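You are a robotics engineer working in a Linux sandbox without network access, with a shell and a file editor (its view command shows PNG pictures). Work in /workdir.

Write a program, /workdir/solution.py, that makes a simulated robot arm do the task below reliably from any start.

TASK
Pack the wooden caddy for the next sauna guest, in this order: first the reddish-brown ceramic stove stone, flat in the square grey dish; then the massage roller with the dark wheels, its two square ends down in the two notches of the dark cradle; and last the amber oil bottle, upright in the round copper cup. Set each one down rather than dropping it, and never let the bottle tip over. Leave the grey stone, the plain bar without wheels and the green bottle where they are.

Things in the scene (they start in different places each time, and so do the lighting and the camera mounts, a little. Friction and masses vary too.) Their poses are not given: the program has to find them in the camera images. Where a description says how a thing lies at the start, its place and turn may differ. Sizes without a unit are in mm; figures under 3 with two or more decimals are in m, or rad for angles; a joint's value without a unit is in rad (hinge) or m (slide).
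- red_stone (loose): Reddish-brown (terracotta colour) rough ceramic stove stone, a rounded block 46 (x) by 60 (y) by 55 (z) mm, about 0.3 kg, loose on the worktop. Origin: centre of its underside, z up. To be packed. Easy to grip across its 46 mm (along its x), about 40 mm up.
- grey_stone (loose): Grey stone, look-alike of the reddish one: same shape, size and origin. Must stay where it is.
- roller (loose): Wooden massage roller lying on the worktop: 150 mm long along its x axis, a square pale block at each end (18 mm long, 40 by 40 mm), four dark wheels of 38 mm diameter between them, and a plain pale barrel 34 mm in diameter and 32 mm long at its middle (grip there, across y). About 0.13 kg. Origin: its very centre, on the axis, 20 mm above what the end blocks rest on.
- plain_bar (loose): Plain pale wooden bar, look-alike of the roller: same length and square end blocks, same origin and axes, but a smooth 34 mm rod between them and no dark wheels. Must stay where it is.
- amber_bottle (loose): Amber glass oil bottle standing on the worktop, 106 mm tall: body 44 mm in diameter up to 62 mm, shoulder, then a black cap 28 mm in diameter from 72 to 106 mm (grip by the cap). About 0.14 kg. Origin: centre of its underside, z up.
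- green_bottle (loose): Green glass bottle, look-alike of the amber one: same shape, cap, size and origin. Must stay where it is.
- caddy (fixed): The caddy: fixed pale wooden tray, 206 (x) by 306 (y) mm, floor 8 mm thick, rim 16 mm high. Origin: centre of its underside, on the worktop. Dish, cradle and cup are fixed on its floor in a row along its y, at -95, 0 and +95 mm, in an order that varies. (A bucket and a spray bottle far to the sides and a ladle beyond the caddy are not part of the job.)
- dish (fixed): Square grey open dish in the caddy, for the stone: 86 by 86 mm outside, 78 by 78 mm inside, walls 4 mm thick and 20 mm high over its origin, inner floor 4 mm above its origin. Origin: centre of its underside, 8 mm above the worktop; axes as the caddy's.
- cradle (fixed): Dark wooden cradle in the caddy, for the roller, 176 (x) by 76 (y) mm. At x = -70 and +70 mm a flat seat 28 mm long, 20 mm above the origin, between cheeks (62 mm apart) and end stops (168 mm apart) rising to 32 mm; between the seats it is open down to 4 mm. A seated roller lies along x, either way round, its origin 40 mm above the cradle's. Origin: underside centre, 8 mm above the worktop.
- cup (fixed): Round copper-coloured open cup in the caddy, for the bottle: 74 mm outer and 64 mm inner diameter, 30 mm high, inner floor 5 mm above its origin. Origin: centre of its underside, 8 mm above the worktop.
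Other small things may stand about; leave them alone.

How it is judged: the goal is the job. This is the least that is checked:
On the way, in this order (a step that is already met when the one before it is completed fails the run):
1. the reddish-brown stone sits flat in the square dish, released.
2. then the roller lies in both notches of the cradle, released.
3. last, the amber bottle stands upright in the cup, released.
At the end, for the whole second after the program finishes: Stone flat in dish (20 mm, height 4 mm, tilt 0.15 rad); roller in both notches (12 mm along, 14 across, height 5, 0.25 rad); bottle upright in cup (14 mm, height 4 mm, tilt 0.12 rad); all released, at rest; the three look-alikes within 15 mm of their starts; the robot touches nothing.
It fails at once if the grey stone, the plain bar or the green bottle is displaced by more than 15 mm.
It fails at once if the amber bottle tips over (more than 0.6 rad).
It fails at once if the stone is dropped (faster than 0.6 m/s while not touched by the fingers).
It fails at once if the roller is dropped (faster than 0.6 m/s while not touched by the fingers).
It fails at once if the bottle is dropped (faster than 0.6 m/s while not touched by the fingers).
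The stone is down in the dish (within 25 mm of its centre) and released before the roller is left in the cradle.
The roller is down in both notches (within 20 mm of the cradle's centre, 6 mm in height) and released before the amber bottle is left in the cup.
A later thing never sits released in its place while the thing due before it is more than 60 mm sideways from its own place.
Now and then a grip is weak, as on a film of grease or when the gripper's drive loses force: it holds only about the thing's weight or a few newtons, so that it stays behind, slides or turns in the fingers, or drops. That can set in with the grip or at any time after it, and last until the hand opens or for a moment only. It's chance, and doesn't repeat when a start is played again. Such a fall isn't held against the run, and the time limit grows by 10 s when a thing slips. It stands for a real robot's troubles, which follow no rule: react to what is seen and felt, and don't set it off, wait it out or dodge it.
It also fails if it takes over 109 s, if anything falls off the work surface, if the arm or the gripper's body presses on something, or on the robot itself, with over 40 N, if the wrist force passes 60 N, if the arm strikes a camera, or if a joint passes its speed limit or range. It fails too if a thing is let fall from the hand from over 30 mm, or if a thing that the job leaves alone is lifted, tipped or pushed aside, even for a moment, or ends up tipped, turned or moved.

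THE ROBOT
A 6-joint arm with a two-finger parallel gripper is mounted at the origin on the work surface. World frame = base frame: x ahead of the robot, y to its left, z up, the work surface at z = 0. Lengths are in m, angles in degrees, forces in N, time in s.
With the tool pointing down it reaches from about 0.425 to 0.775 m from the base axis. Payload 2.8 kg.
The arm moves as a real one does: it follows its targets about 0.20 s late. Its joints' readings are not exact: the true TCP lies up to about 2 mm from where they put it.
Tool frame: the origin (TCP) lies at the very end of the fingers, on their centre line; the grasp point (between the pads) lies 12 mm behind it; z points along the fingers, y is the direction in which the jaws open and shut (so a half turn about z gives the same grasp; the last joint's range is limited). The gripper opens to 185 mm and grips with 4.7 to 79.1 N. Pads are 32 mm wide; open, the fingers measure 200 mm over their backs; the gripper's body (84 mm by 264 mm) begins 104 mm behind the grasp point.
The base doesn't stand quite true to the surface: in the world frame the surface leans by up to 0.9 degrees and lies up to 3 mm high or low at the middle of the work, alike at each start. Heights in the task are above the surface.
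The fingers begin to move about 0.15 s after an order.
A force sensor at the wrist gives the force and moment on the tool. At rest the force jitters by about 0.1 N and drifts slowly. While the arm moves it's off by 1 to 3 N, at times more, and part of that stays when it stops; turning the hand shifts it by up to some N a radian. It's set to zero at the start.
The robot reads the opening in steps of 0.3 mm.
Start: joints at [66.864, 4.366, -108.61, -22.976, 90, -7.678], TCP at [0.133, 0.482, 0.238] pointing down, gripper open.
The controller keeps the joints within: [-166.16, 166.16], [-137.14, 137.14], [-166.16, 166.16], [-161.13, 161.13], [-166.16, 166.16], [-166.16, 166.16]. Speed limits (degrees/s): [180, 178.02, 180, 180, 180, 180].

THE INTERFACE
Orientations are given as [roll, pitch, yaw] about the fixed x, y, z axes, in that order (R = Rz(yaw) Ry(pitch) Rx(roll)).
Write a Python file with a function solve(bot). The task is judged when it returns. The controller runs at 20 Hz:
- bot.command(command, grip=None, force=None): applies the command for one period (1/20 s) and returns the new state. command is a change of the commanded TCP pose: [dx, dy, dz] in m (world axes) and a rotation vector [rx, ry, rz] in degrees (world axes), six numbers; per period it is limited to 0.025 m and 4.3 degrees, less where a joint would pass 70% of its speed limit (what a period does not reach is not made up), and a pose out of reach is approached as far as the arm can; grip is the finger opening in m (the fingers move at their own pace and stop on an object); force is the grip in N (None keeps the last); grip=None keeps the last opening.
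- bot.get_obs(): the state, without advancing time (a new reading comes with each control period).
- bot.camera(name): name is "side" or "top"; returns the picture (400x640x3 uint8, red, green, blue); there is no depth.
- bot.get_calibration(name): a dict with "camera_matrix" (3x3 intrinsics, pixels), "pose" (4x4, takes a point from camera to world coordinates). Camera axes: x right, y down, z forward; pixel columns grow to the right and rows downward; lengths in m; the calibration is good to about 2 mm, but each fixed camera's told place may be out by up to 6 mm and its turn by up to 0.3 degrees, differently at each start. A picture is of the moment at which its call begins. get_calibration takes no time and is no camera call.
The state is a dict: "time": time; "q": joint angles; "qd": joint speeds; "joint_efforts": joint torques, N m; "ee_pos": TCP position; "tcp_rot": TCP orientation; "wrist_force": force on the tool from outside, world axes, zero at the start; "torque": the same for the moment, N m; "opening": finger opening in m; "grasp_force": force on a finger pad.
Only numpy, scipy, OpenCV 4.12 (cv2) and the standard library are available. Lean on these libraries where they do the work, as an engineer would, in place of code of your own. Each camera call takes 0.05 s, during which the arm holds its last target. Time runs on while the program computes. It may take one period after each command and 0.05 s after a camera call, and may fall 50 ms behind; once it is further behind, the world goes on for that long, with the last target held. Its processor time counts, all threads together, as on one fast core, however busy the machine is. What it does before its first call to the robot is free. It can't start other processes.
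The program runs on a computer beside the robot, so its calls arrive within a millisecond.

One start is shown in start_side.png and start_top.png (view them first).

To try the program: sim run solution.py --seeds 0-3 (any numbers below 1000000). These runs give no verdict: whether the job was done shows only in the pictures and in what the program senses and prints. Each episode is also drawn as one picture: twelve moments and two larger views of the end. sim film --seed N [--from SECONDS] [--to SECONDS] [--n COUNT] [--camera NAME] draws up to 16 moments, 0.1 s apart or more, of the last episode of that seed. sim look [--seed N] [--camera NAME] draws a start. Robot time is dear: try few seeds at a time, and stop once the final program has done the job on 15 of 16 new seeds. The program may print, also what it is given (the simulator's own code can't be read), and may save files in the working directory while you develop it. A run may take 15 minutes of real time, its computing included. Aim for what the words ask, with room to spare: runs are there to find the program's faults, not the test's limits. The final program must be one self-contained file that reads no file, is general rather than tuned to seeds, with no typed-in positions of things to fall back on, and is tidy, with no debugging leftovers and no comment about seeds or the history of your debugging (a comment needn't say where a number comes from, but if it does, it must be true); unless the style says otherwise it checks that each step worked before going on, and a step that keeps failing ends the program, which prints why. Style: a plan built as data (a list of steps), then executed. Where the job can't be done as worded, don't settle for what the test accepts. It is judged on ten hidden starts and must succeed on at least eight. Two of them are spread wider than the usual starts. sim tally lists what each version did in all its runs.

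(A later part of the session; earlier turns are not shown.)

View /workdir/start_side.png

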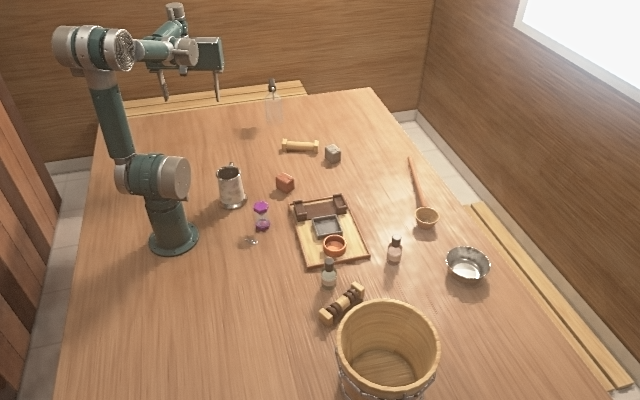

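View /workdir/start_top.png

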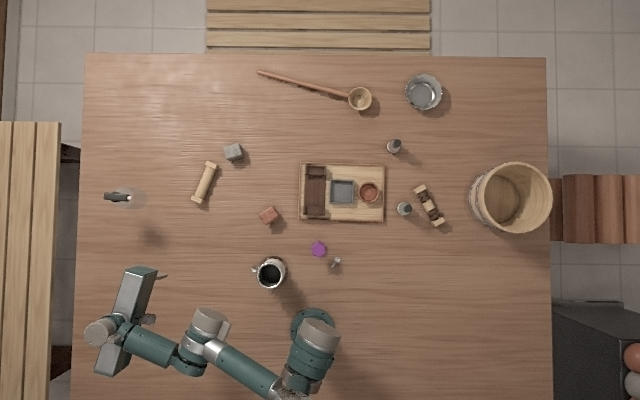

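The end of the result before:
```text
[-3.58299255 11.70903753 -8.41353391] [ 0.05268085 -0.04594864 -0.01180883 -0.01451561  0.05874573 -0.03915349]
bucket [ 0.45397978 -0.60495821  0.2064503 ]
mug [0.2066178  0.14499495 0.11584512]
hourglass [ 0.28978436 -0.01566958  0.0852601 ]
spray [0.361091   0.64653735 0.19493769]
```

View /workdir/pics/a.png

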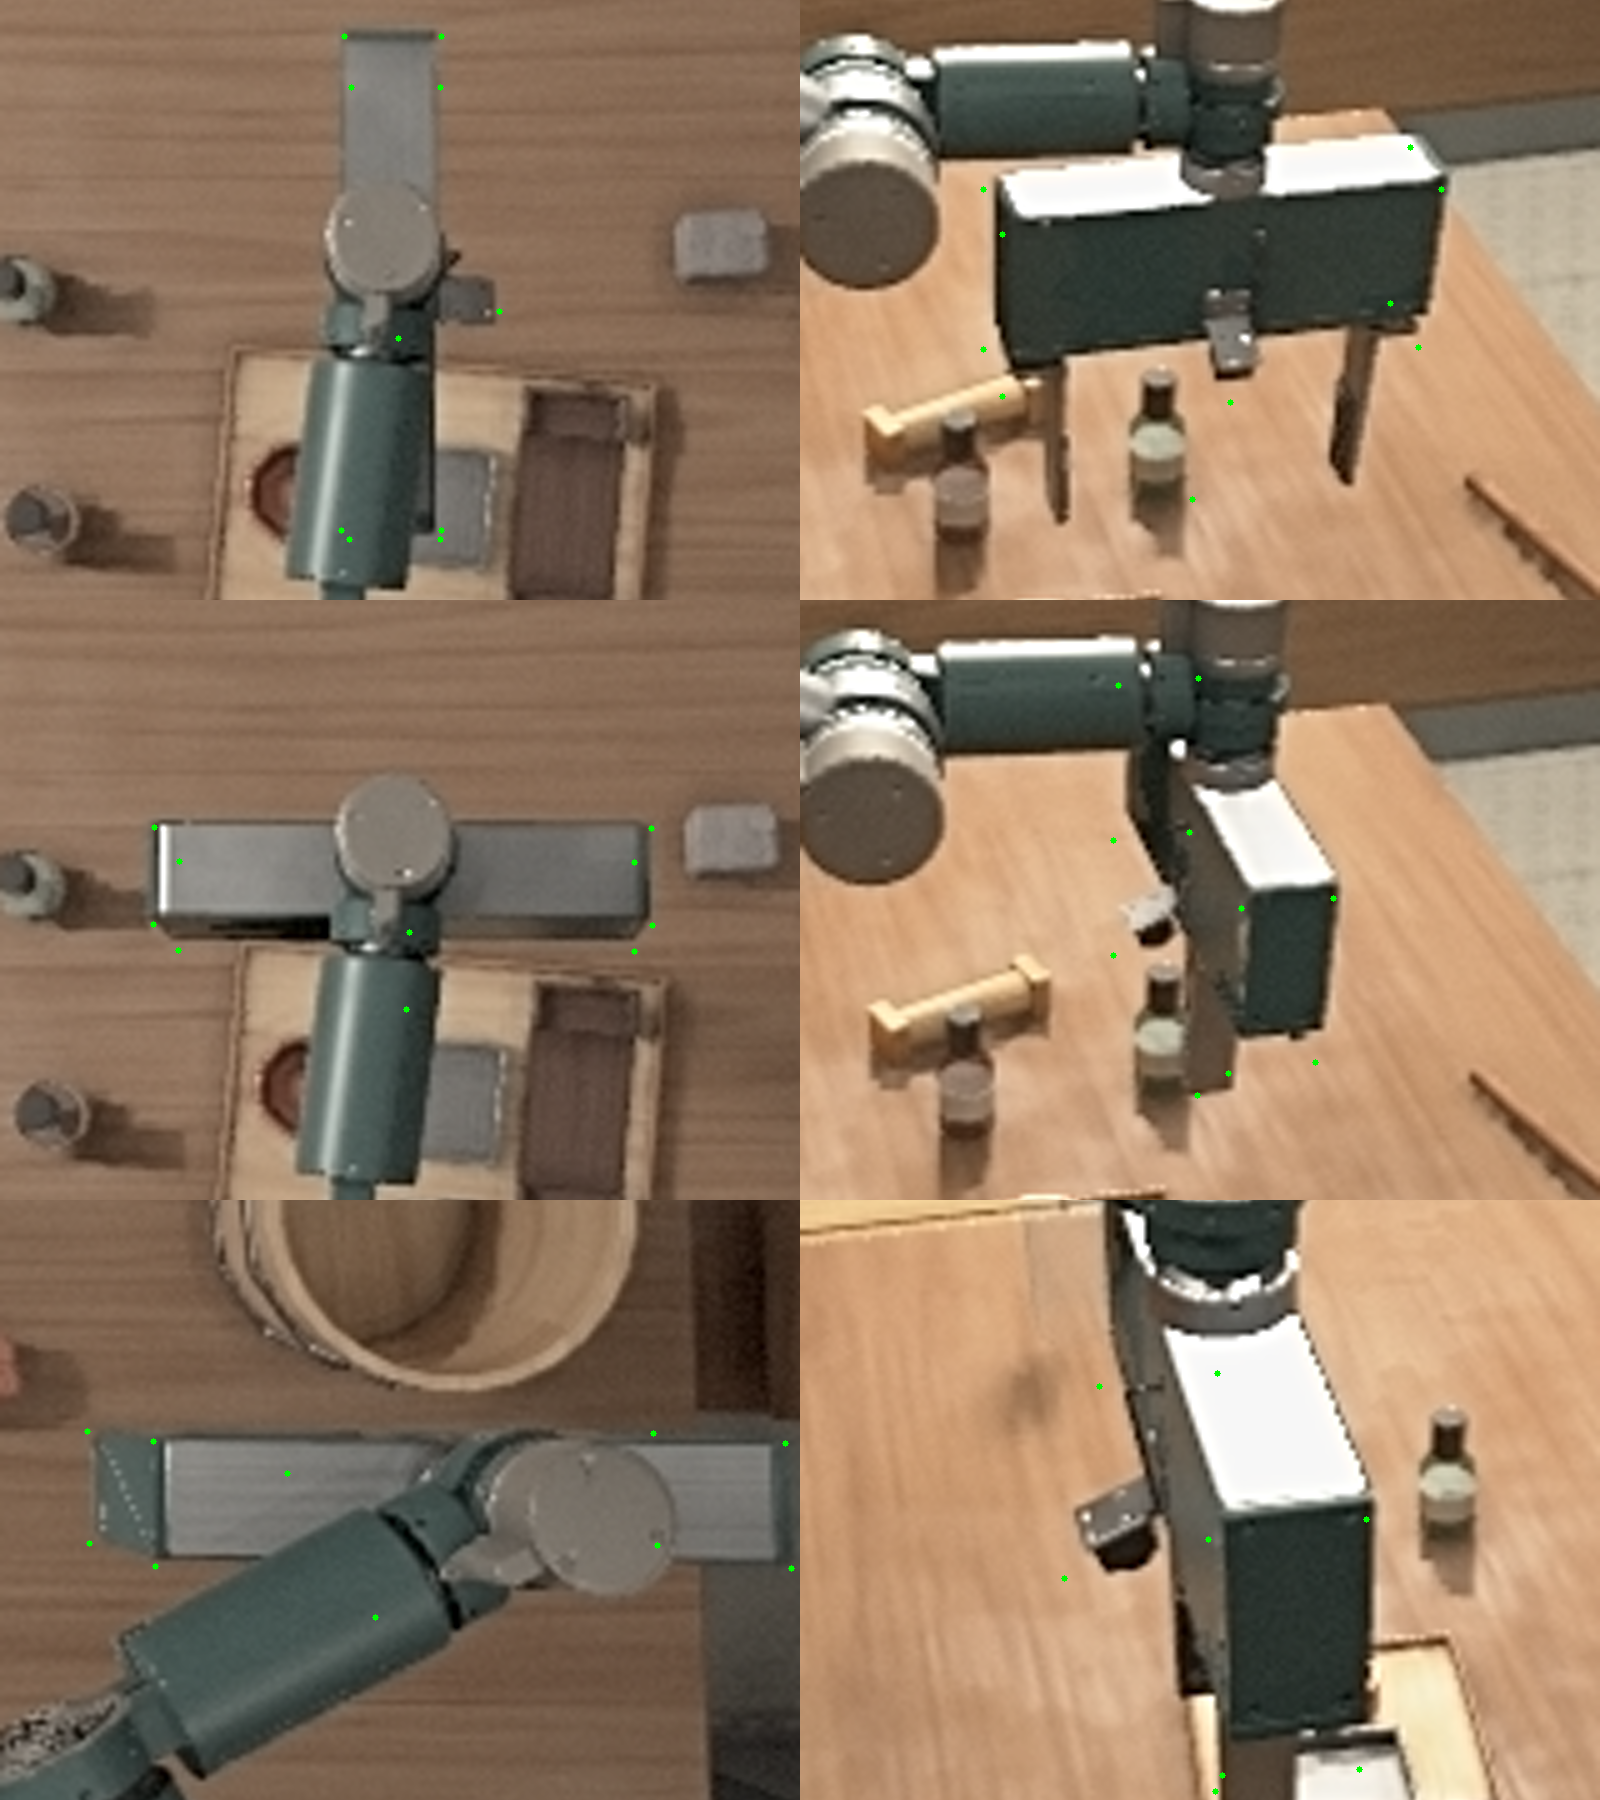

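```bash
cd /workdir; python3 - <<'E'
import pickle,glob,cv2,numpy as np
D=[pickle.load(open(f,'rb')) for f in sorted(glob.glob('data/g_*'))]
def crop(i,n,x,y,r=18):
    if n=='top': u,v=160+x/2.5,100+y/2.5
    else: u,v=190+x*1.0135/2.5,110+y*1.0135/2.5
    im=np.mean(D[i][n],0).astype(np.uint8)[int(v)-r:int(v)+r,int(u)-r:int(u)+r,::-1]
    return cv2.resize(im,(320,320),interpolation=cv2.INTER_CUBIC)
r1=[crop(1,'side',300,355),crop(4,'side',430,335),crop(8,'side',235,440),crop(12,'side',298,345),crop(15,'side',316,455,28)]
r2=[crop(1,'top',548,310),crop(4,'top',568,190),crop(8,'top',628,360),crop(12,'top',552,295),crop(15,'top',635,300,28)]
cv2.imwrite('pics/a.png',np.vstack([np.hstack(r1),np.hstack(r2)]))
E
```

View /workdir/pics/a.png

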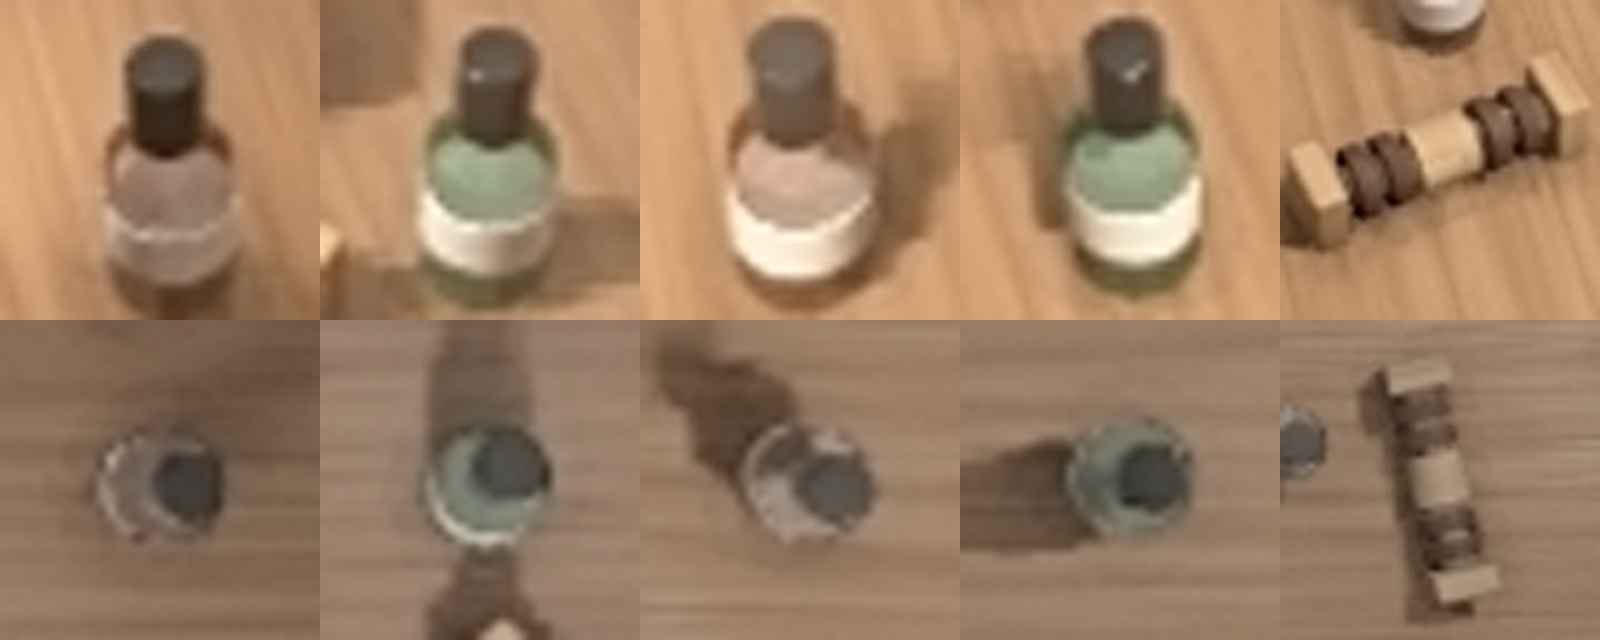

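```bash
cd /workdir; cat > p1_vision.py <<'E'
"""Pack the sauna caddy: stove stone into the dish, roller into the cradle, oil bottle into the cup.

Things are found by template search in the top picture and located by fitting simple solid
models to both pictures. The cameras' told poses are first corrected against the robot's own
hand. PLAN, at the end of the file, lists the steps; each is checked by touch and by sight.

Poses are 4x4 matrices in the worktop frame (z = 0 on the surface); metres, degrees, newtons.
"""
from collections import namedtuple
from itertools import permutations, product

import cv2
import numpy as np
from scipy import ndimage
from scipy.optimize import least_squares
from scipy.spatial.transform import Rotation

MM = 0.001


class StepFailed(Exception):
    """A step did not work, but may be tried again."""


class GiveUp(Exception):
    """Going on would be useless or unsafe."""


# ---------------------------------------------------------------- geometry

def frame(x=0.0, y=0.0, z=0.0, roll=0.0, pitch=0.0, yaw=0.0):
    pose = np.eye(4)
    pose[:3, :3] = Rotation.from_euler("xyz", [roll, pitch, yaw], degrees=True).as_matrix()
    pose[:3, 3] = x, y, z
    return pose


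def apply(pose, points):
    return np.asarray(points) @ pose[:3, :3].T + pose[:3, 3]


def yaw_of(pose):
    return np.degrees(np.arctan2(pose[1, 0], pose[0, 0]))


def tilt_of(pose):
    return np.degrees(np.arccos(np.clip(pose[2, 2], -1, 1)))


def wrap(angle, period=360.0):
    return (angle + period / 2) % period - period / 2


def gap_between(a, b):
    """Horizontal distance between two poses."""
    return np.linalg.norm(a[:2, 3] - b[:2, 3])


# The worktop's lean under this robot, the same at each start; measured by touching it.
WORKTOP = frame(z=-3.6 * MM, roll=-0.48, pitch=-0.67)

# ---------------------------------------------------------------- solid models (sizes in mm)

# A convex solid. Its faces are vertex loops; higher layers are painted over lower ones.
Part = namedtuple("Part", "material vertices faces layer")
BOX_FACES = [[0, 1, 3, 2], [4, 6, 7, 5], [0, 4, 5, 1], [2, 3, 7, 6], [0, 2, 6, 4], [1, 5, 7, 3]]


def box(material, xs, ys, zs, layer=0):
    return Part(material, np.array(list(product(xs, ys, zs))) * MM, BOX_FACES, layer)


def cylinder(material, radius, ends, layer=0, along_x=False, sides=20):
    angles = np.arange(sides) * 2 * np.pi / sides
    vertices = np.array([[radius * np.cos(a), radius * np.sin(a), e] for e in ends for a in angles])
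    if along_x:
        vertices = np.roll(vertices, 1, axis=1)
    caps = [list(range(sides))[::-1], list(range(sides, 2 * sides))]
    return Part(material, vertices * MM, caps, layer)


def moved(parts, pose, layer=0):
    return [p._replace(vertices=apply(pose, p.vertices), layer=p.layer + layer) for p in parts]


def span(half):
    return -half, half


def stone_model(material):
    return [box(material, span(22.5), span(29.5), (0, 54.5))]


def bar_model(material):
    return [box("pale", (-75, -57), span(20), span(20)), box("pale", (57, 75), span(20), span(20)),
            cylinder(material, 18, (-57, -16), along_x=True),
            cylinder(material, 18, (16, 57), along_x=True),
            cylinder("pale", 17, span(16), along_x=True)]


def bottle_model(material):
    return [cylinder("glass", 21.5, (0, 64)), cylinder("label", 22.5, (14, 45), 1),
            cylinder(material, 20.5, (45, 46), 2), cylinder("cap", 14, (72, 106), 3)]


MODELS = {
    "red stone": stone_model("red"), "grey stone": stone_model("grey"),
    "roller": bar_model("dark"), "plain bar": bar_model("pale"),
    "amber bottle": bottle_model("amber"), "green bottle": bottle_model("green"),
    "tray": [box("rim", span(103), span(153), (0, 16), -3),
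             box("pale", span(97), span(147), (15, 16), -2)],
    "dish": [box("grey", span(43), span(43), (0, 20)), box("grey", span(39), span(39), (19, 20), 1)],
    "cradle": [box("dark", span(88), span(38), (0, 4), -1),
               box("dark", (-88, -56), span(38), (4, 32)), box("dark", (56, 88), span(38), (4, 32))],
    "cup": [cylinder("copper", 37, (0, 30)), cylinder("copper", 32, (29, 30), 1)],
    "bucket": [cylinder("pale", 126, (0, 206), sides=32), cylinder("inside", 114, (205, 206), 1, sides=32)],
}
HOLDERS = ("dish", "cradle", "cup")
SLOTS = [frame(y=y * MM, z=8 * MM) for y in (-95, 0, 95)]

# The hand, in the tool frame: its housing as it looks, and the room that it needs.
HOUSING = [box("hand", span(24), span(131), (-232, -128))]
HAND_BODY = [box("hand", span(25), span(132), (-232, -116)), box("hand", (-62, 0), span(20), (-160, -116))]

# Typical colours: logarithm of brightness, red/green and green/blue, relative to the worktop.
PALETTE = {
    "red": (0.0, 0.27, -0.03), "grey": (0.0, -0.22, -0.18), "pale": (0.28, -0.07, 0.04),
    "dark": (-0.55, 0.07, -0.06), "copper": (-0.05, 0.3, 0.08), "rim": (-0.1, 0.0, 0.03),
    "cap": (-0.55, -0.21, -0.16), "amber": (0.0, -0.1, -0.13), "green": (0.0, -0.3, -0.08),
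    "label": (0.1, -0.17, -0.12), "glass": (-0.1, -0.1, -0.05), "inside": (-0.1, 0.0, 0.08),
}
COLOUR_WEIGHT = np.float32([0.35, 1.0, 1.0])


def caddy_model(order):
    return MODELS["tray"] + [p for name, slot in zip(order, SLOTS) for p in moved(MODELS[name], slot)]


def corners(parts):
    return np.vstack([p.vertices for p in parts])


# ---------------------------------------------------------------- pictures

FACES_PER_PART = 7


def paint(parts, outlines, depths, shape):
    """Label picture: 0 for background, else 1 + FACES_PER_PART * part number + face number."""
    labels = np.zeros(shape, np.uint8)
    for i in sorted(range(len(parts)), key=lambda k: (parts[k].layer, -depths[k])):
        points = np.round(outlines[i] * 16).astype(np.int32)
        first = 1 + FACES_PER_PART * i
        cv2.fillConvexPoly(labels, cv2.convexHull(points), first, shift=4)
        for j, face in enumerate(parts[i].faces, 1):
            if cv2.contourArea(points[face], oriented=True) < 0:
                cv2.fillConvexPoly(labels, points[face], first + j, shift=4)
    return labels


def log_colour(rgb):
    r, g, b = np.moveaxis(np.log(np.maximum(rgb, 8)), -1, 0)
    return np.stack([(r + g + b) / 3, r - g, g - b], -1).astype(np.float32)


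class Grid:
    """The part of the worktop that is searched, as a raster with rows along x."""
    STEP = 4 * MM
    CORNER = np.array([0.16, -0.80])
    SHAPE = (190, 400)
    XY = np.moveaxis(np.indices(SHAPE), 0, -1) * STEP + CORNER

    @classmethod
    def pixels(cls, points):
        return ((points[:, :2] - cls.CORNER) / cls.STEP)[:, ::-1]

    @classmethod
    def footprint(cls, parts, pose, margin=0.0):
        mask = np.zeros(cls.SHAPE, np.uint8)
        outline = np.round(cls.pixels(apply(pose, corners(parts))) * 16).astype(np.int32)
        cv2.fillConvexPoly(mask, cv2.convexHull(outline), 1, shift=4)
        return ndimage.distance_transform_edt(mask == 0) * cls.STEP <= margin if margin else mask > 0


RADIUS = np.linalg.norm(Grid.XY, axis=-1)
WORK_AREA = (RADIUS > 0.33) & (RADIUS < 0.86) & (Grid.XY[..., 0] > 0.25) & (abs(Grid.XY[..., 1]) < 0.56)


class View:
    """One picture, with the camera's intrinsics and pose."""

    def __init__(self, rgb, intrinsics, pose):
        self.rgb, self.intrinsics, self.pose = rgb, intrinsics, pose
        self.wood = np.median(self.from_above(rgb, 0.0)[WORK_AREA][::7], axis=0)
        self.colour = log_colour(rgb) - log_colour(self.wood)
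        # For fitting, shades of the worktop's own colour (shadows, grain) count for less.
        shade = self.wood / np.linalg.norm(self.wood)
        self.mixing = (np.eye(3) - 0.75 * np.outer(shade, shade)) / np.linalg.norm(self.wood) * 100

    def project(self, points):
        rays = (points - self.pose[:3, 3]) @ self.pose[:3, :3] @ self.intrinsics.T
        return rays[..., :2] / rays[..., 2:]

    def from_above(self, picture, height):
        """The picture resampled onto the Grid, true to scale at the given height."""
        pixels = self.project(np.dstack([Grid.XY, np.full(Grid.SHAPE, height)]))
        return cv2.remap(picture, pixels.astype(np.float32), None, cv2.INTER_LINEAR,
                         borderMode=cv2.BORDER_REPLICATE)


class Patch:
    """The pixels of a view in and around a model, to be compared with renderings of it."""

    def __init__(self, view, parts, border=3):
        outline = view.project(corners(parts))
        limit = np.array(view.rgb.shape[1::-1])
        self.low = np.clip(np.floor(outline.min(0)).astype(int) - border, 0, limit - 2)
        high = np.clip(np.ceil(outline.max(0)).astype(int) + border + 1, self.low + 2, limit)
        self.window = np.s_[self.low[1]:high[1], self.low[0]:high[0]]
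        self.view, self.shape = view, tuple(high - self.low)[::-1]
        self.fine = 6 if np.prod(self.shape) < 2500 else 3
        rows, columns = np.indices(np.multiply(self.shape, self.fine)) // self.fine
        self.pixel_number = (rows * self.shape[1] + columns).ravel()
        self.used = self.around(parts, border)
        self.seen = view.rgb[self.window] @ view.mixing

    def around(self, parts, border):
        return ndimage.distance_transform_edt(self.coverage(parts)[1][..., 0] > 0.5) <= border

    def coverage(self, parts):
        """The labels that show (background first) and the share of each in each pixel."""
        outlines = [(self.view.project(p.vertices) - self.low + 0.5) * self.fine - 0.5 for p in parts]
        depths = [np.linalg.norm(p.vertices.mean(0) - self.view.pose[:3, 3]) for p in parts]
        labels = paint(parts, outlines, depths, np.multiply(self.shape, self.fine)).ravel()
        shown = np.bincount(labels) > 0
        shown[0] = True
        count = shown.sum()
        cells = self.pixel_number * count + (np.cumsum(shown) - 1)[labels]
        share = np.bincount(cells, minlength=np.prod(self.shape) * count) / self.fine ** 2
        share = cv2.GaussianBlur(share.reshape(*self.shape, count), (3, 3), 0.5)
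        return np.flatnonzero(shown), share.reshape(*self.shape, count)

    def misfit(self, parts, backdrop=None):
        """What is left of the pixels when each face is given the colour that suits it best."""
        share, seen = self.coverage(parts)[1][self.used], self.seen[self.used]
        if backdrop is not None:
            seen = seen - share[:, :1] * (backdrop[self.window][self.used] @ self.view.mixing)
        colours = np.linalg.solve(share.T @ share + 1e-3 * np.eye(share.shape[1]), share.T @ seen)
        return (seen - share @ colours).ravel()

    def materials(self, parts):
        """Median colour seen on each material of the model."""
        labels, share = self.coverage(parts)
        names = np.array([parts[(k - 1) // FACES_PER_PART].material if k else "" for k in labels])
        clear = {name: share[..., names == name].sum(-1) > 0.7 for name in set(names[1:])}
        return {name: np.median(self.view.colour[self.window][where], axis=0)
                for name, where in clear.items() if where.any()}


def minimise(residuals, count, steps=8):
    """Robust least squares over `count` parameters in mm or degrees, starting from zero."""
    def jacobian(x):
        return np.stack([residuals(x + d) - residuals(x - d) for d in 0.8 * np.eye(count)], 1) / 1.6
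    return least_squares(residuals, np.zeros(count), jacobian, loss="soft_l1", f_scale=2.0,
                         x_scale=4.0, xtol=0.02, ftol=1e-3, max_nfev=steps)


def shifted(pose, axes, amounts):
    """The pose moved along its own axes ("x", "y", "z", mm) or turned about them (degrees)."""
    return pose @ frame(**{a: v * MM if len(a) == 1 else v for a, v in zip(axes, amounts)})


def fit(parts, pose, views, axes=("x", "y", "yaw")):
    """The pose near the given one at which the model best explains the pictures."""
    patches = [Patch(view, moved(parts, pose)) for view in views]

    def residuals(amounts):
        placed = moved(parts, shifted(pose, axes, amounts))
        return np.concatenate([p.misfit(placed) for p in patches] + [0.1 * amounts])
    return shifted(pose, axes, minimise(residuals, len(axes)).x)


def colour_error(parts, pose, view):
    """How far the colours seen at a pose are from those of the model's materials."""
    placed = moved(parts, pose)
    seen = Patch(view, placed).materials(placed)
    errors = [np.linalg.norm((colour - PALETTE[name]) * COLOUR_WEIGHT)
              for name, colour in seen.items() if name not in ("glass", "label", "rim")]
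    return np.sqrt(np.mean(np.square(errors))) if errors else np.inf


def template(parts, yaw, border=3):
    """The model's colours from straight above at Grid scale, and the mask of what counts."""
    parts = moved(parts, frame(yaw=yaw))
    half = np.ceil(abs(corners(parts)[:, :2]).max(0) / Grid.STEP).astype(int) + border
    outlines = [((p.vertices[:, :2] / Grid.STEP + half + 0.5) * 3 - 0.5)[:, ::-1] for p in parts]
    labels = paint(parts, outlines, [-p.vertices[:, 2].max() for p in parts], (2 * half + 1) * 3)
    colours = np.repeat([PALETTE[p.material] for p in parts], FACES_PER_PART, axis=0)
    picture = np.float32(np.vstack([[0, 0, 0], colours]) * COLOUR_WEIGHT)[labels]
    picture = cv2.resize(picture, None, fx=1 / 3, fy=1 / 3, interpolation=cv2.INTER_AREA)
    mask = np.float32(ndimage.distance_transform_edt(labels[1::3, 1::3] == 0) <= border)
    return (picture - picture[mask > 0].mean(0)) * mask[..., None], mask


def search(parts, view, height, yaws, area, count, z=0.0):
    """The poses in the area at which the top picture looks most like the model."""
    rows, columns = ndimage.find_objects(ndimage.maximum_filter(area, 41).astype(int))[0]
    plan = (view.from_above(view.colour, height) * COLOUR_WEIGHT)[rows, columns]
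    channels, energy = cv2.split(plan), np.sum(plan ** 2, -1)
    scores = []
    for yaw in yaws:
        pattern, mask = template(parts, yaw)
        match = sum(cv2.filter2D(c, -1, p) for c, p in zip(channels, cv2.split(pattern)))
        spread = cv2.filter2D(energy, -1, mask) - sum(cv2.filter2D(c, -1, mask) ** 2 for c in channels) / mask.sum()
        scores.append(2 * match / (spread + np.sum(pattern ** 2)))
    best = np.where(area[rows, columns], np.max(scores, 0), -1)
    peaks = np.argwhere((best == ndimage.maximum_filter(best, 13)) & (best > 0))
    peaks = sorted(map(tuple, peaks), key=lambda p: -best[p])[:count]
    return [(best[p], frame(*Grid.XY[rows, columns][p], z, yaw=yaws[np.argmax([s[p] for s in scores])]))
            for p in peaks]
E
cat > t1.py <<'E'
exec(open('p1_vision.py').read())
import pickle,glob,time
np.set_printoptions(precision=2,suppress=True,linewidth=200)
D=[pickle.load(open(f,'rb')) for f in sorted(glob.glob('data/g_*'))]
print(apply(WORKTOP,[[.72,-.05,0],[.3,.36,0]])*1000)
for i,d in enumerate(D):
    V={n:View(np.mean(d[n],0,dtype=np.float32),d[n+'_cal']['camera_matrix'],np.linalg.inv(WORKTOP)@d[n+'_cal']['pose']) for n in('top','side')}
    top=V['top'];t=time.time();print('---',i,top.wood)
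    for name,h,yaws,z in [('cradle',.02,range(-90,90,10),.008),('red stone',.05,range(0,180,15),0),('grey stone',.05,range(0,180,15),0),('roller',.035,range(0,180,10),.02),('plain bar',.035,range(0,180,10),.02),('amber bottle',.09,[0],0),('green bottle',.09,[0],0),('bucket',.206,[0],0)]:
        c=search(MODELS[name],top,h,yaws,WORK_AREA if name!='bucket' else (abs(Grid.XY[...,1])>.4)&(Grid.XY[...,0]>.25),3,z)
        p=fit(MODELS[name],c[0][1],[top]); pl=moved(MODELS[name],p)
        print(name[:8].ljust(8),' '.join('%.2f/%.2f(%d,%d)'%(s,colour_error(MODELS[name],q,top),q[0,3]*1e3,q[1,3]*1e3) for s,q in c), *[k+str(v) for k,v in Patch(top,pl).materials(pl).items() if k not in('glass','label')] if i%2==0 else '')
    print(time.time()-t)
E
OPENBLAS_NUM_THREADS=1 python3 t1.py
```

```text
[[719.95 -50.     5.24]
 [300.01 359.99  -3.11]]
--- 0 [137.1  110.99  89.83]
cradle   0.49/0.04(676,71) 0.46/0.05(712,67) 0.35/0.20(484,-400) dark[-0.47  0.05 -0.04]
red ston 0.49/0.09(664,-111) 0.45/0.15(420,191) 0.22/0.27(648,252) red[-0.17  0.21  0.01]
grey sto 0.76/0.08(384,-208) 0.56/0.14(624,304) 0.54/0.16(616,-236) grey[ 0.14 -0.16 -0.14]
roller   0.42/0.12(412,488) 0.39/0.15(432,-360) 0.38/0.15(492,-340) pale[ 0.18 -0.03 -0.03] dark[-0.71  0.08  0.07]
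plain ba 0.52/0.09(736,-72) 0.46/0.08(592,-56) 0.45/0.09(459,-352) pale[ 0.34 -0.05 -0.04]
amber bo 0.57/0.09(620,296) 0.54/0.08(616,-236) 0.40/0.09(640,4) amber[ 0.17 -0.2  -0.11] cap[-0.46 -0.17 -0.1 ]
green bo 0.55/0.13(616,292) 0.47/0.19(612,-231) 0.35/0.16(640,4) green[ 0.17 -0.2  -0.11] cap[-0.46 -0.18 -0.1 ]
bucket   0.27/0.10(892,623) 0.24/0.13(252,-632) 0.24/0.11(500,-420) inside[ 0.04 -0.    0.  ] pale[0.05 0.   0.  ]
2.668668270111084
--- 1 [138.19 111.58  89.73]
cradle   0.59/0.11(688,-24) 0.59/0.11(660,-24) 0.36/0.19(496,-388)
red ston 0.52/0.09(644,71) 0.51/0.12(488,-227) 0.22/0.27(440,348)
grey sto 0.68/0.10(368,227) 0.58/0.18(492,355) 0.44/0.23(380,-236)
roller   0.49/0.08(600,332) 0.39/0.14(436,-344) 0.35/0.15(412,-280)
plain ba 0.51/0.06(459,-340) 0.48/0.09(712,99) 0.48/0.06(568,124)
amber bo 0.64/0.11(380,-236) 0.60/0.11(492,352) 0.40/0.15(652,183)
green bo 0.60/0.17(488,344) 0.51/0.21(380,-236) 0.36/0.16(652,183)
bucket   0.29/0.16(916,635) 0.27/0.17(916,-620) 0.21/0.10(724,-628)
2.4607601165771484
--- 2 [136.48 108.24  86.92]
cradle   0.57/0.06(448,-115) 0.34/0.21(424,211) 0.32/0.21(588,12) dark[-0.45  0.02 -0.06]
red ston 0.39/0.14(348,-328) 0.36/0.14(463,79) 0.21/0.31(384,-103) red[-0.    0.13 -0.02]
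grey sto 0.71/0.09(636,-220) 0.49/0.15(604,276) 0.42/0.02(448,-40) grey[ 0.15 -0.15 -0.16]
roller   0.57/0.09(560,-360) 0.47/0.14(528,-420) 0.42/0.09(596,-300) pale[ 0.25 -0.06 -0.03] dark[-0.64  0.07  0.04]
plain ba 0.46/0.07(528,39) 0.42/0.05(384,51) 0.42/0.07(528,0) pale[ 0.41 -0.08 -0.02]
amber bo 0.60/0.10(604,268) 0.58/0.12(444,252) 0.37/0.09(480,0) amber[ 0.03 -0.19 -0.11] cap[-0.33 -0.17 -0.1 ]
green bo 0.57/0.12(600,264) 0.46/0.20(444,252) 0.32/0.23(632,-208) green[-0.07 -0.16 -0.09] cap[-0.3  -0.18 -0.11]
bucket   0.29/0.11(708,407) 0.26/0.12(916,-636) 0.22/0.14(680,-636) inside[ 0.14 -0.02 -0.02] pale[ 0.14 -0.02 -0.02]
2.0966780185699463
--- 3 [143.69 116.8   95.86]
cradle   0.58/0.10(624,47) 0.55/0.10(676,47) 0.53/0.12(592,47)
red ston 0.44/0.15(459,-244) 0.30/0.12(652,148) 0.23/0.30(620,-248)
grey sto 0.69/0.10(652,-212) 0.50/0.16(384,236) 0.40/0.05(656,-64)
roller   0.57/0.09(592,-356) 0.49/0.12(552,-416) 0.43/0.09(628,-296)
plain ba 0.38/0.06(536,423) 0.37/0.13(624,-136) 0.35/0.13(668,-136)
amber bo 0.62/0.10(384,236) 0.50/0.12(564,320) 0.37/0.13(668,-20)
green bo 0.59/0.11(384,231) 0.43/0.19(564,320) 0.32/0.16(668,-20)
bucket   0.25/0.13(796,-648) 0.21/0.13(880,-652) 0.21/0.12(528,-632)
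1.996220350265503
--- 4 [141.18 114.71  94.47]
cradle   0.54/0.09(532,0) 0.51/0.09(576,-4) 0.46/0.10(608,-4) dark[-0.33  0.02 -0.06]
red ston 0.57/0.13(508,-152) 0.47/0.13(548,87) 0.21/0.29(552,256) red[ 0.01  0.14 -0.03]
grey sto 0.71/0.11(392,211) 0.51/0.15(552,-272) 0.45/0.09(560,163) grey[-0.1  -0.12 -0.13]
roller   0.56/0.08(432,-312) 0.37/0.17(376,-356) 0.33/0.17(616,-4) pale[ 0.35 -0.06 -0.04] dark[-0.44  0.04  0.01]
plain ba 0.50/0.06(624,107) 0.49/0.10(512,391) 0.47/0.07(632,152) pale[ 0.21 -0.05 -0.01]
amber bo 0.58/0.17(532,312) 0.57/0.10(552,-268) 0.39/0.09(528,156) amber[-0.28 -0.04 -0.09] cap[-0.81 -0.05 -0.06]
green bo 0.57/0.16(548,-264) 0.45/0.24(532,312) 0.34/0.18(392,199) green[ 0.05 -0.21 -0.07] cap[-0.4  -0.2  -0.09]
bucket   0.31/0.13(708,-632) 0.20/0.16(588,596) 0.20/0.16(916,-636) inside[-0.36  0.01  0.01] pale[-0.04  0.    0.01]
1.9603908061981201
--- 5 [145.7  116.71  97.54]
cradle   0.63/0.07(628,140) 0.45/0.10(560,140) 0.37/0.16(524,-468)
red ston 0.44/0.17(612,-44) 0.33/0.16(528,296) 0.20/0.26(780,-336)
grey sto 0.72/0.10(412,-300) 0.54/0.16(560,-244) 0.43/0.04(624,28)
roller   0.46/0.09(468,431) 0.39/0.12(520,156) 0.38/0.15(508,-408)
plain ba 0.54/0.04(544,-404) 0.52/0.05(544,8) 0.51/0.03(688,-20)
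amber bo 0.61/0.10(472,187) 0.58/0.10(560,-244) 0.36/0.10(636,67)
green bo 0.57/0.13(556,-240) 0.51/0.18(472,187) 0.36/0.21(408,-284)
bucket   0.24/0.14(800,-636) 0.22/0.10(816,623) 0.22/0.11(884,623)
2.483349561691284
--- 6 [135.93 108.43  88.09]
cradle   0.61/0.12(568,-148) 0.52/0.12(608,-148) 0.31/0.19(712,0) dark[-0.29 -0.01 -0.04]
red ston 0.50/0.15(588,43) 0.48/0.13(612,163) 0.23/0.28(604,-223) red[-0.17  0.15  0.03]
grey sto 0.67/0.14(408,-240) 0.55/0.17(608,-280) 0.40/0.04(592,-56) grey[ 0.3  -0.14 -0.13]
roller   0.54/0.11(392,-348) 0.38/0.14(488,308) 0.36/0.17(348,-300) pale[ 0.45 -0.08 -0.04] dark[-0.29  0.02  0.02]
plain ba 0.56/0.05(476,375) 0.49/0.06(508,-32) 0.49/0.05(508,12) pale[ 0.26 -0.05 -0.01]
amber bo 0.53/0.13(604,-276) 0.49/0.15(472,268) 0.37/0.11(548,-28) amber[ 0.15 -0.18 -0.06] cap[-0.27 -0.16 -0.06]
green bo 0.53/0.18(600,-272) 0.38/0.22(472,268) 0.31/0.14(596,-28) green[ 0.15 -0.18 -0.06] cap[-0.27 -0.16 -0.06]
bucket   0.30/0.11(768,-636) 0.29/0.12(548,528) 0.24/0.11(432,-800) inside[-0.28  0.01  0.02] pale[-0.03  0.    0.01]
2.2908143997192383
--- 7 [154.66 122.75 102.4 ]
cradle   0.50/0.07(416,99) 0.43/0.06(448,99) 0.41/0.06(492,99)
red ston 0.38/0.18(668,152) 0.33/0.19(488,195) 0.25/0.28(451,83)
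grey sto 0.72/0.08(348,-244) 0.55/0.17(592,-308) 0.46/0.03(451,-8)
roller   0.55/0.09(400,-312) 0.44/0.13(836,-200) 0.38/0.13(364,383)
plain ba 0.48/0.04(496,379) 0.41/0.05(392,-12) 0.40/0.05(404,215)
amber bo 0.60/0.10(588,-304) 0.54/0.12(332,379) 0.42/0.11(492,-20)
green bo 0.58/0.11(584,-300) 0.45/0.18(332,379) 0.38/0.09(492,-20)
bucket   0.23/0.11(796,-636) 0.23/0.11(796,627) 0.22/0.12(536,-612)
2.273993492126465
--- 8 [138.93 111.38  89.19]
cradle   0.52/0.06(500,-128) 0.47/0.05(540,-124) 0.33/0.10(548,-556) dark[-0.4   0.07 -0.05]
red ston 0.44/0.11(500,55) 0.33/0.14(604,-344) 0.26/0.24(528,-107) red[-0.13  0.18 -0.  ]
grey sto 0.73/0.10(416,231) 0.62/0.15(604,284) 0.46/0.20(312,-352) grey[ 0.16 -0.14 -0.14]
roller   0.45/0.09(455,320) 0.38/0.14(364,20) 0.35/0.14(832,-152) pale[ 0.34 -0.06 -0.06] dark[-0.43  0.04  0.01]
plain ba 0.46/0.09(428,28) 0.45/0.09(432,-4) 0.44/0.10(572,35) pale[ 0.4  -0.05 -0.03]
amber bo 0.62/0.12(312,-348) 0.54/0.11(600,276) 0.36/0.16(476,-56) amber[-0.03 -0.07 -0.09] cap[-0.3  -0.09 -0.1 ]
green bo 0.55/0.17(596,272) 0.51/0.19(312,-348) 0.35/0.23(412,219) green[ 0.06 -0.18 -0.08] cap[-0.31 -0.19 -0.1 ]
bucket   0.30/0.11(916,-640) 0.28/0.13(916,623) 0.27/0.12(572,-544) inside[ 0.06 -0.03 -0.02] pale[ 0.04 -0.01  0.  ]
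2.3120265007019043
--- 9 [136.14 110.86  90.17]
cradle   0.65/0.03(544,43) 0.33/0.19(556,-99) 0.30/0.19(472,-244)
red ston 0.54/0.13(455,-220) 0.39/0.15(548,-44) 0.21/0.29(508,-504)
grey sto 0.65/0.09(624,296) 0.47/0.17(396,256) 0.45/0.21(616,-240)
roller   0.53/0.09(455,-500) 0.36/0.18(536,344) 0.35/0.16(392,-532)
plain ba 0.38/0.07(480,352) 0.37/0.13(780,-260) 0.37/0.06(608,167)
amber bo 0.60/0.10(396,252) 0.54/0.12(616,-244) 0.37/0.10(504,156)
green bo 0.56/0.12(396,248) 0.44/0.20(616,-244) 0.35/0.20(616,292)
bucket   0.29/0.10(916,623) 0.23/0.12(904,-636) 0.20/0.13(524,-612)
2.813070774078369
--- 10 [140.71 113.52  93.42]
cradle   0.61/0.07(504,-184) 0.35/0.18(412,-36) 0.34/0.23(500,520) dark[-0.42  0.01 -0.05]
red ston 0.50/0.14(459,171) 0.49/0.12(540,8) 0.19/0.26(756,-372) red[-0.01  0.14 -0.01]
grey sto 0.74/0.09(712,-256) 0.55/0.19(392,-280) 0.42/0.06(548,-99) grey[ 0.12 -0.16 -0.12]
roller   0.64/0.08(463,-368) 0.39/0.16(396,-388) 0.37/0.15(536,-356) pale[ 0.28 -0.05 -0.01] dark[-0.49  0.04  0.03]
plain ba 0.51/0.04(612,-24) 0.49/0.04(608,-72) 0.49/0.05(504,415) pale[ 0.29 -0.04  0.02]
amber bo 0.61/0.11(392,-272) 0.51/0.13(520,240) 0.36/0.14(556,-64) amber[-0.03 -0.16 -0.06] cap[-0.36 -0.17 -0.08]
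green bo 0.59/0.14(392,-272) 0.39/0.22(524,244) 0.34/0.21(708,-244) green[-0.03 -0.16 -0.06] cap[-0.36 -0.17 -0.08]
bucket   0.24/0.10(504,484) 0.23/0.10(800,631) 0.22/0.11(724,-636) inside[ 0.1 -0.   0. ] pale[ 0.09 -0.01 -0.  ]
2.753833293914795
--- 11 [151.18 121.03  95.75]
cradle   0.56/0.11(459,-8) 0.45/0.10(500,-12) 0.40/0.11(532,-12)
red ston 0.45/0.09(455,-107) 0.44/0.14(408,167) 0.19/0.28(448,-260)
grey sto 0.75/0.07(520,111) 0.56/0.14(604,-256) 0.47/0.03(459,-216)
roller   0.50/0.09(564,288) 0.36/0.13(536,-480) 0.33/0.15(540,348)
plain ba 0.40/0.09(380,-164) 0.38/0.09(384,-124) 0.37/0.09(524,-180)
amber bo 0.58/0.09(300,-336) 0.55/0.10(604,-252) 0.41/0.17(516,103)
green bo 0.55/0.17(596,-248) 0.46/0.18(300,-336) 0.41/0.19(516,103)
bucket   0.31/0.12(356,407) 0.30/0.17(488,600) 0.27/0.12(744,-536)
2.726198196411133
--- 12 [143.49 116.77  94.88]
cradle   0.56/0.08(440,-20) 0.41/0.10(392,-492) 0.37/0.10(488,-484) dark[-0.5   0.   -0.08]
red ston 0.48/0.15(448,67) 0.35/0.15(576,-180) 0.19/0.27(256,556) red[-0.31  0.24  0.01]
grey sto 0.69/0.08(632,300) 0.51/0.17(392,-220) 0.37/0.05(436,152) grey[ 0.06 -0.16 -0.13]
roller   0.67/0.10(500,328) 0.43/0.12(459,387) 0.39/0.14(548,276) pale[ 0.08 -0.04 -0.03] dark[-0.7   0.05  0.02]
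plain ba 0.45/0.08(380,140) 0.44/0.08(520,115) 0.41/0.11(836,-8) pale[ 0.13 -0.05 -0.02]
amber bo 0.72/0.10(392,-220) 0.54/0.15(332,300) 0.36/0.07(472,136) amber[-0.08 -0.19 -0.07] cap[-0.57 -0.19 -0.08]
green bo 0.69/0.11(392,-216) 0.42/0.23(332,300) 0.35/0.20(624,284) green[-0.08 -0.17 -0.07] cap[-0.57 -0.19 -0.09]
bucket   0.31/0.12(916,631) 0.29/0.11(440,-412) 0.23/0.21(480,-588) inside[-0.1  -0.   -0.01] pale[-0.09  0.    0.01]
2.71713924407959
--- 13 [146.07 119.78  96.6 ]
cradle   0.68/0.10(568,12) 0.36/0.19(564,-132) 0.35/0.19(548,-416)
red ston 0.50/0.09(564,-76) 0.28/0.22(540,375) 0.26/0.23(536,332)
grey sto 0.73/0.11(400,-244) 0.56/0.18(592,-272) 0.39/0.07(564,87)
roller   0.62/0.09(440,352) 0.44/0.11(459,248) 0.41/0.12(428,284)
plain ba 0.48/0.07(532,-360) 0.39/0.07(648,124) 0.35/0.07(492,128)
amber bo 0.57/0.11(584,-264) 0.48/0.15(500,260) 0.35/0.12(544,128)
green bo 0.54/0.17(584,-264) 0.37/0.23(500,260) 0.33/0.22(396,-231)
bucket   0.26/0.11(708,419) 0.24/0.11(872,639) 0.24/0.11(912,639)
2.682370185852051
--- 14 [147.51 116.62  94.53]
cradle   0.53/0.11(472,16) 0.49/0.13(524,20) 0.30/0.17(420,-28) dark[-0.41 -0.03 -0.06]
red ston 0.40/0.14(472,195) 0.31/0.25(640,-107) 0.24/0.26(252,556) red[-0.11  0.15 -0.  ]
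grey sto 0.65/0.08(300,144) 0.59/0.16(508,359) 0.57/0.18(412,-256) grey[ 0.17 -0.17 -0.15]
roller   0.43/0.10(404,504) 0.34/0.14(416,439) 0.34/0.17(404,-372) pale[ 0.19 -0.08 -0.03] dark[-0.68  0.03  0.05]
plain ba 0.44/0.07(556,179) 0.43/0.07(560,144) 0.41/0.06(524,-416) pale[ 0.3  -0.1  -0.02]
amber bo 0.64/0.07(408,-252) 0.51/0.11(504,348) 0.38/0.14(512,132) amber[-0.01 -0.18 -0.09] cap[-0.48 -0.2  -0.1 ]
green bo 0.62/0.11(408,-252) 0.49/0.17(504,348) 0.33/0.14(512,132) green[-0.01 -0.18 -0.09] cap[-0.48 -0.2  -0.1 ]
bucket   0.26/0.11(884,635) 0.25/0.13(296,-588) 0.24/0.09(536,-652) inside[-0.09  0.01  0.01] pale[-0.06  0.01  0.01]
3.1397292613983154
--- 15 [144.42 117.93  95.62]
cradle   0.61/0.04(484,91) 0.31/0.20(392,-348) 0.29/0.20(420,-276)
red ston 0.48/0.13(496,-103) 0.42/0.12(528,215) 0.23/0.28(500,71)
grey sto 0.75/0.08(380,288) 0.51/0.16(576,-240) 0.46/0.23(420,-260)
roller   0.48/0.09(396,-348) 0.36/0.15(488,415) 0.34/0.17(828,-60)
plain ba 0.50/0.07(424,-24) 0.46/0.08(560,-76) 0.46/0.08(564,-36)
amber bo 0.61/0.12(416,-252) 0.59/0.12(576,-236) 0.40/0.15(384,276)
green bo 0.54/0.17(572,-236) 0.51/0.20(416,-252) 0.38/0.19(384,276)
bucket   0.24/0.12(780,-516) 0.23/0.12(892,631) 0.22/0.11(384,-540)
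3.03714919090271
```

```bash
cd /workdir; python3 - <<'E'
s=open('p1_vision.py').read()
a=s.index('PALETTE = {');b=s.index('def caddy_model')
s=s[:a]+'''PALETTE = {
    "red": (-0.08, 0.17, 0.0), "grey": (0.05, -0.16, -0.14), "pale": (0.3, -0.06, -0.02),
    "dark": (-0.48, 0.03, -0.01), "copper": (-0.1, 0.2, 0.05), "rim": (-0.15, 0.0, 0.02),
    "cap": (-0.45, -0.16, -0.09), "amber": (-0.05, -0.07, -0.08), "green": (0.0, -0.19, -0.08),
    "label": (0.1, -0.12, -0.08), "glass": (-0.1, -0.08, -0.04), "inside": (-0.15, 0.0, 0.02),
}
COLOUR_WEIGHT = np.float32([0.25, 1.0, 1.0])


'''+s[b:]
s=s.replace('''cylinder("pale", 126, (0, 206), sides=32), cylinder("inside", 114, (205, 206), 1, sides=32)''','''cylinder("pale", 113, (205, 206)), cylinder("inside", 101, (205, 206), 1)''')
s=s.replace("(abs(Grid.XY[..., 1]) < 0.56)","(abs(Grid.XY[..., 1]) < 0.6)").replace("Grid.XY[..., 0] > 0.25","Grid.XY[..., 0] > 0.22")
open('p1_vision.py','w').write(s)
E
cat > t2.py <<'E'
exec(open('p1_vision.py').read())
import pickle,glob,time
np.set_printoptions(precision=2,suppress=True,linewidth=200)
D=[pickle.load(open(f,'rb')) for f in sorted(glob.glob('data/g_*'))]
ims=[]
for i,d in enumerate(D):
    top=View(np.mean(d['top'],0,dtype=np.float32),d['top_cal']['camera_matrix'],np.linalg.inv(WORKTOP)@d['top_cal']['pose'])
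    c=search(MODELS['bucket'],top,.206,[0],(abs(Grid.XY[...,1])>.4)&(abs(Grid.XY[...,1])<.75)&(Grid.XY[...,0]>.25),3)
    L=top.from_above(top.colour[...,0].copy(),.206)
    g=cv2.Sobel(L,-1,0,1)+1j*cv2.Sobel(L,-1,1,0); e=g*g/(abs(g)**2+.3**2)
    k=np.arange(-32,33);k=(k[:,None]+1j*k)*Grid.STEP; K=(abs(abs(k)-.107)<.009)*np.conj(k/(abs(k)+1e-9))**2; K/=abs(K).sum()
    S=cv2.filter2D(e.real,-1,K.real)-cv2.filter2D(e.imag,-1,K.imag)
    S[Grid.XY[...,0]<.25]=0
    pk=np.argwhere(S==ndimage.maximum_filter(S,31)); pk=sorted(map(tuple,pk),key=lambda p:-S[p])[:2]
    print(i,[(round(float(s),2),q[:2,3]) for s,q in c[:2]],[(round(float(S[p]),2),Grid.XY[p]) for p in pk])
    im=top.from_above(top.rgb,.206).astype(np.uint8)[...,::-1].copy(); cv2.circle(im,tuple(map(int,pk[0][::-1])),28,(0,255,0))
    ims.append(cv2.resize(im[20:130,:110],None,fx=2,fy=2))
cv2.imwrite('pics/a.png',np.vstack([np.hstack(ims[:8]),np.hstack(ims[8:])]))
E
OPENBLAS_NUM_THREADS=1 python3 t2.py
```

View /workdir/pics/a.png

```text
0 [(0.35, array([ 0.5 , -0.67])), (0.21, array([0.92, 0.64]))] [(0.7, array([ 0.5 , -0.68])), (0.35, array([ 0.64, -0.07]))]
1 [(0.34, array([ 0.53, -0.62])), (0.25, array([ 0.47, -0.4 ]))] [(0.77, array([ 0.54, -0.63])), (0.32, array([0.6 , 0.11]))]
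2 [(0.4, array([ 0.46, -0.59])), (0.29, array([0.72, 0.42]))] [(0.8, array([ 0.46, -0.6 ])), (0.26, array([0.46, 0.01]))]
3 [(0.4, array([ 0.5 , -0.65])), (0.22, array([0.91, 0.53]))] [(0.78, array([ 0.5 , -0.66])), (0.3, array([ 0.63, -0.  ]))]
4 [(0.41, array([ 0.49, -0.68])), (0.34, array([ 0.7 , -0.64]))] [(0.81, array([ 0.5 , -0.68])), (0.3, array([0.54, 0.12]))]
5 [(0.46, array([ 0.44, -0.6 ])), (0.18, array([0.82, 0.64]))] [(0.81, array([ 0.44, -0.6 ])), (0.32, array([ 0.6, -0. ]))]
6 [(0.38, array([ 0.55, -0.65])), (0.3, array([ 0.75, -0.65]))] [(0.78, array([ 0.55, -0.66])), (0.25, array([0.57, 0.01]))]
7 [(0.38, array([ 0.5 , -0.62])), (0.2, array([ 0.3 , -0.63]))] [(0.8, array([ 0.5 , -0.63])), (0.29, array([0.47, 0.22]))]
8 [(0.31, array([ 0.58, -0.55])), (0.27, array([ 0.43, -0.68]))] [(0.8, array([ 0.44, -0.68])), (0.37, array([0.49, 0.01]))]
9 [(0.35, array([ 0.53, -0.62])), (0.23, array([0.9 , 0.64]))] [(0.72, array([ 0.54, -0.63])), (0.25, array([ 0.54, -0.03]))]
10 [(0.26, array([ 0.51, -0.64])), (0.25, array([0.48, 0.48]))] [(0.82, array([ 0.51, -0.65])), (0.27, array([ 0.52, -0.04]))]
11 [(0.44, array([ 0.55, -0.6 ])), (0.32, array([0.37, 0.42]))] [(0.77, array([ 0.56, -0.6 ])), (0.28, array([ 0.45, -0.14]))]
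12 [(0.39, array([ 0.48, -0.6 ])), (0.32, array([ 0.44, -0.4 ]))] [(0.76, array([ 0.48, -0.6 ])), (0.46, array([ 0.45, -0.45]))]
13 [(0.41, array([ 0.49, -0.63])), (0.29, array([ 0.51, -0.42]))] [(0.75, array([ 0.49, -0.64])), (0.24, array([ 0.54, -0.23]))]
14 [(0.36, array([ 0.5 , -0.66])), (0.28, array([ 0.31, -0.59]))] [(0.79, array([ 0.5 , -0.66])), (0.32, array([0.48, 0.14]))]
15 [(0.3, array([ 0.49, -0.68])), (0.27, array([ 0.38, -0.55]))] [(0.79, array([ 0.48, -0.68])), (0.33, array([ 0.41, -0.58]))]
```

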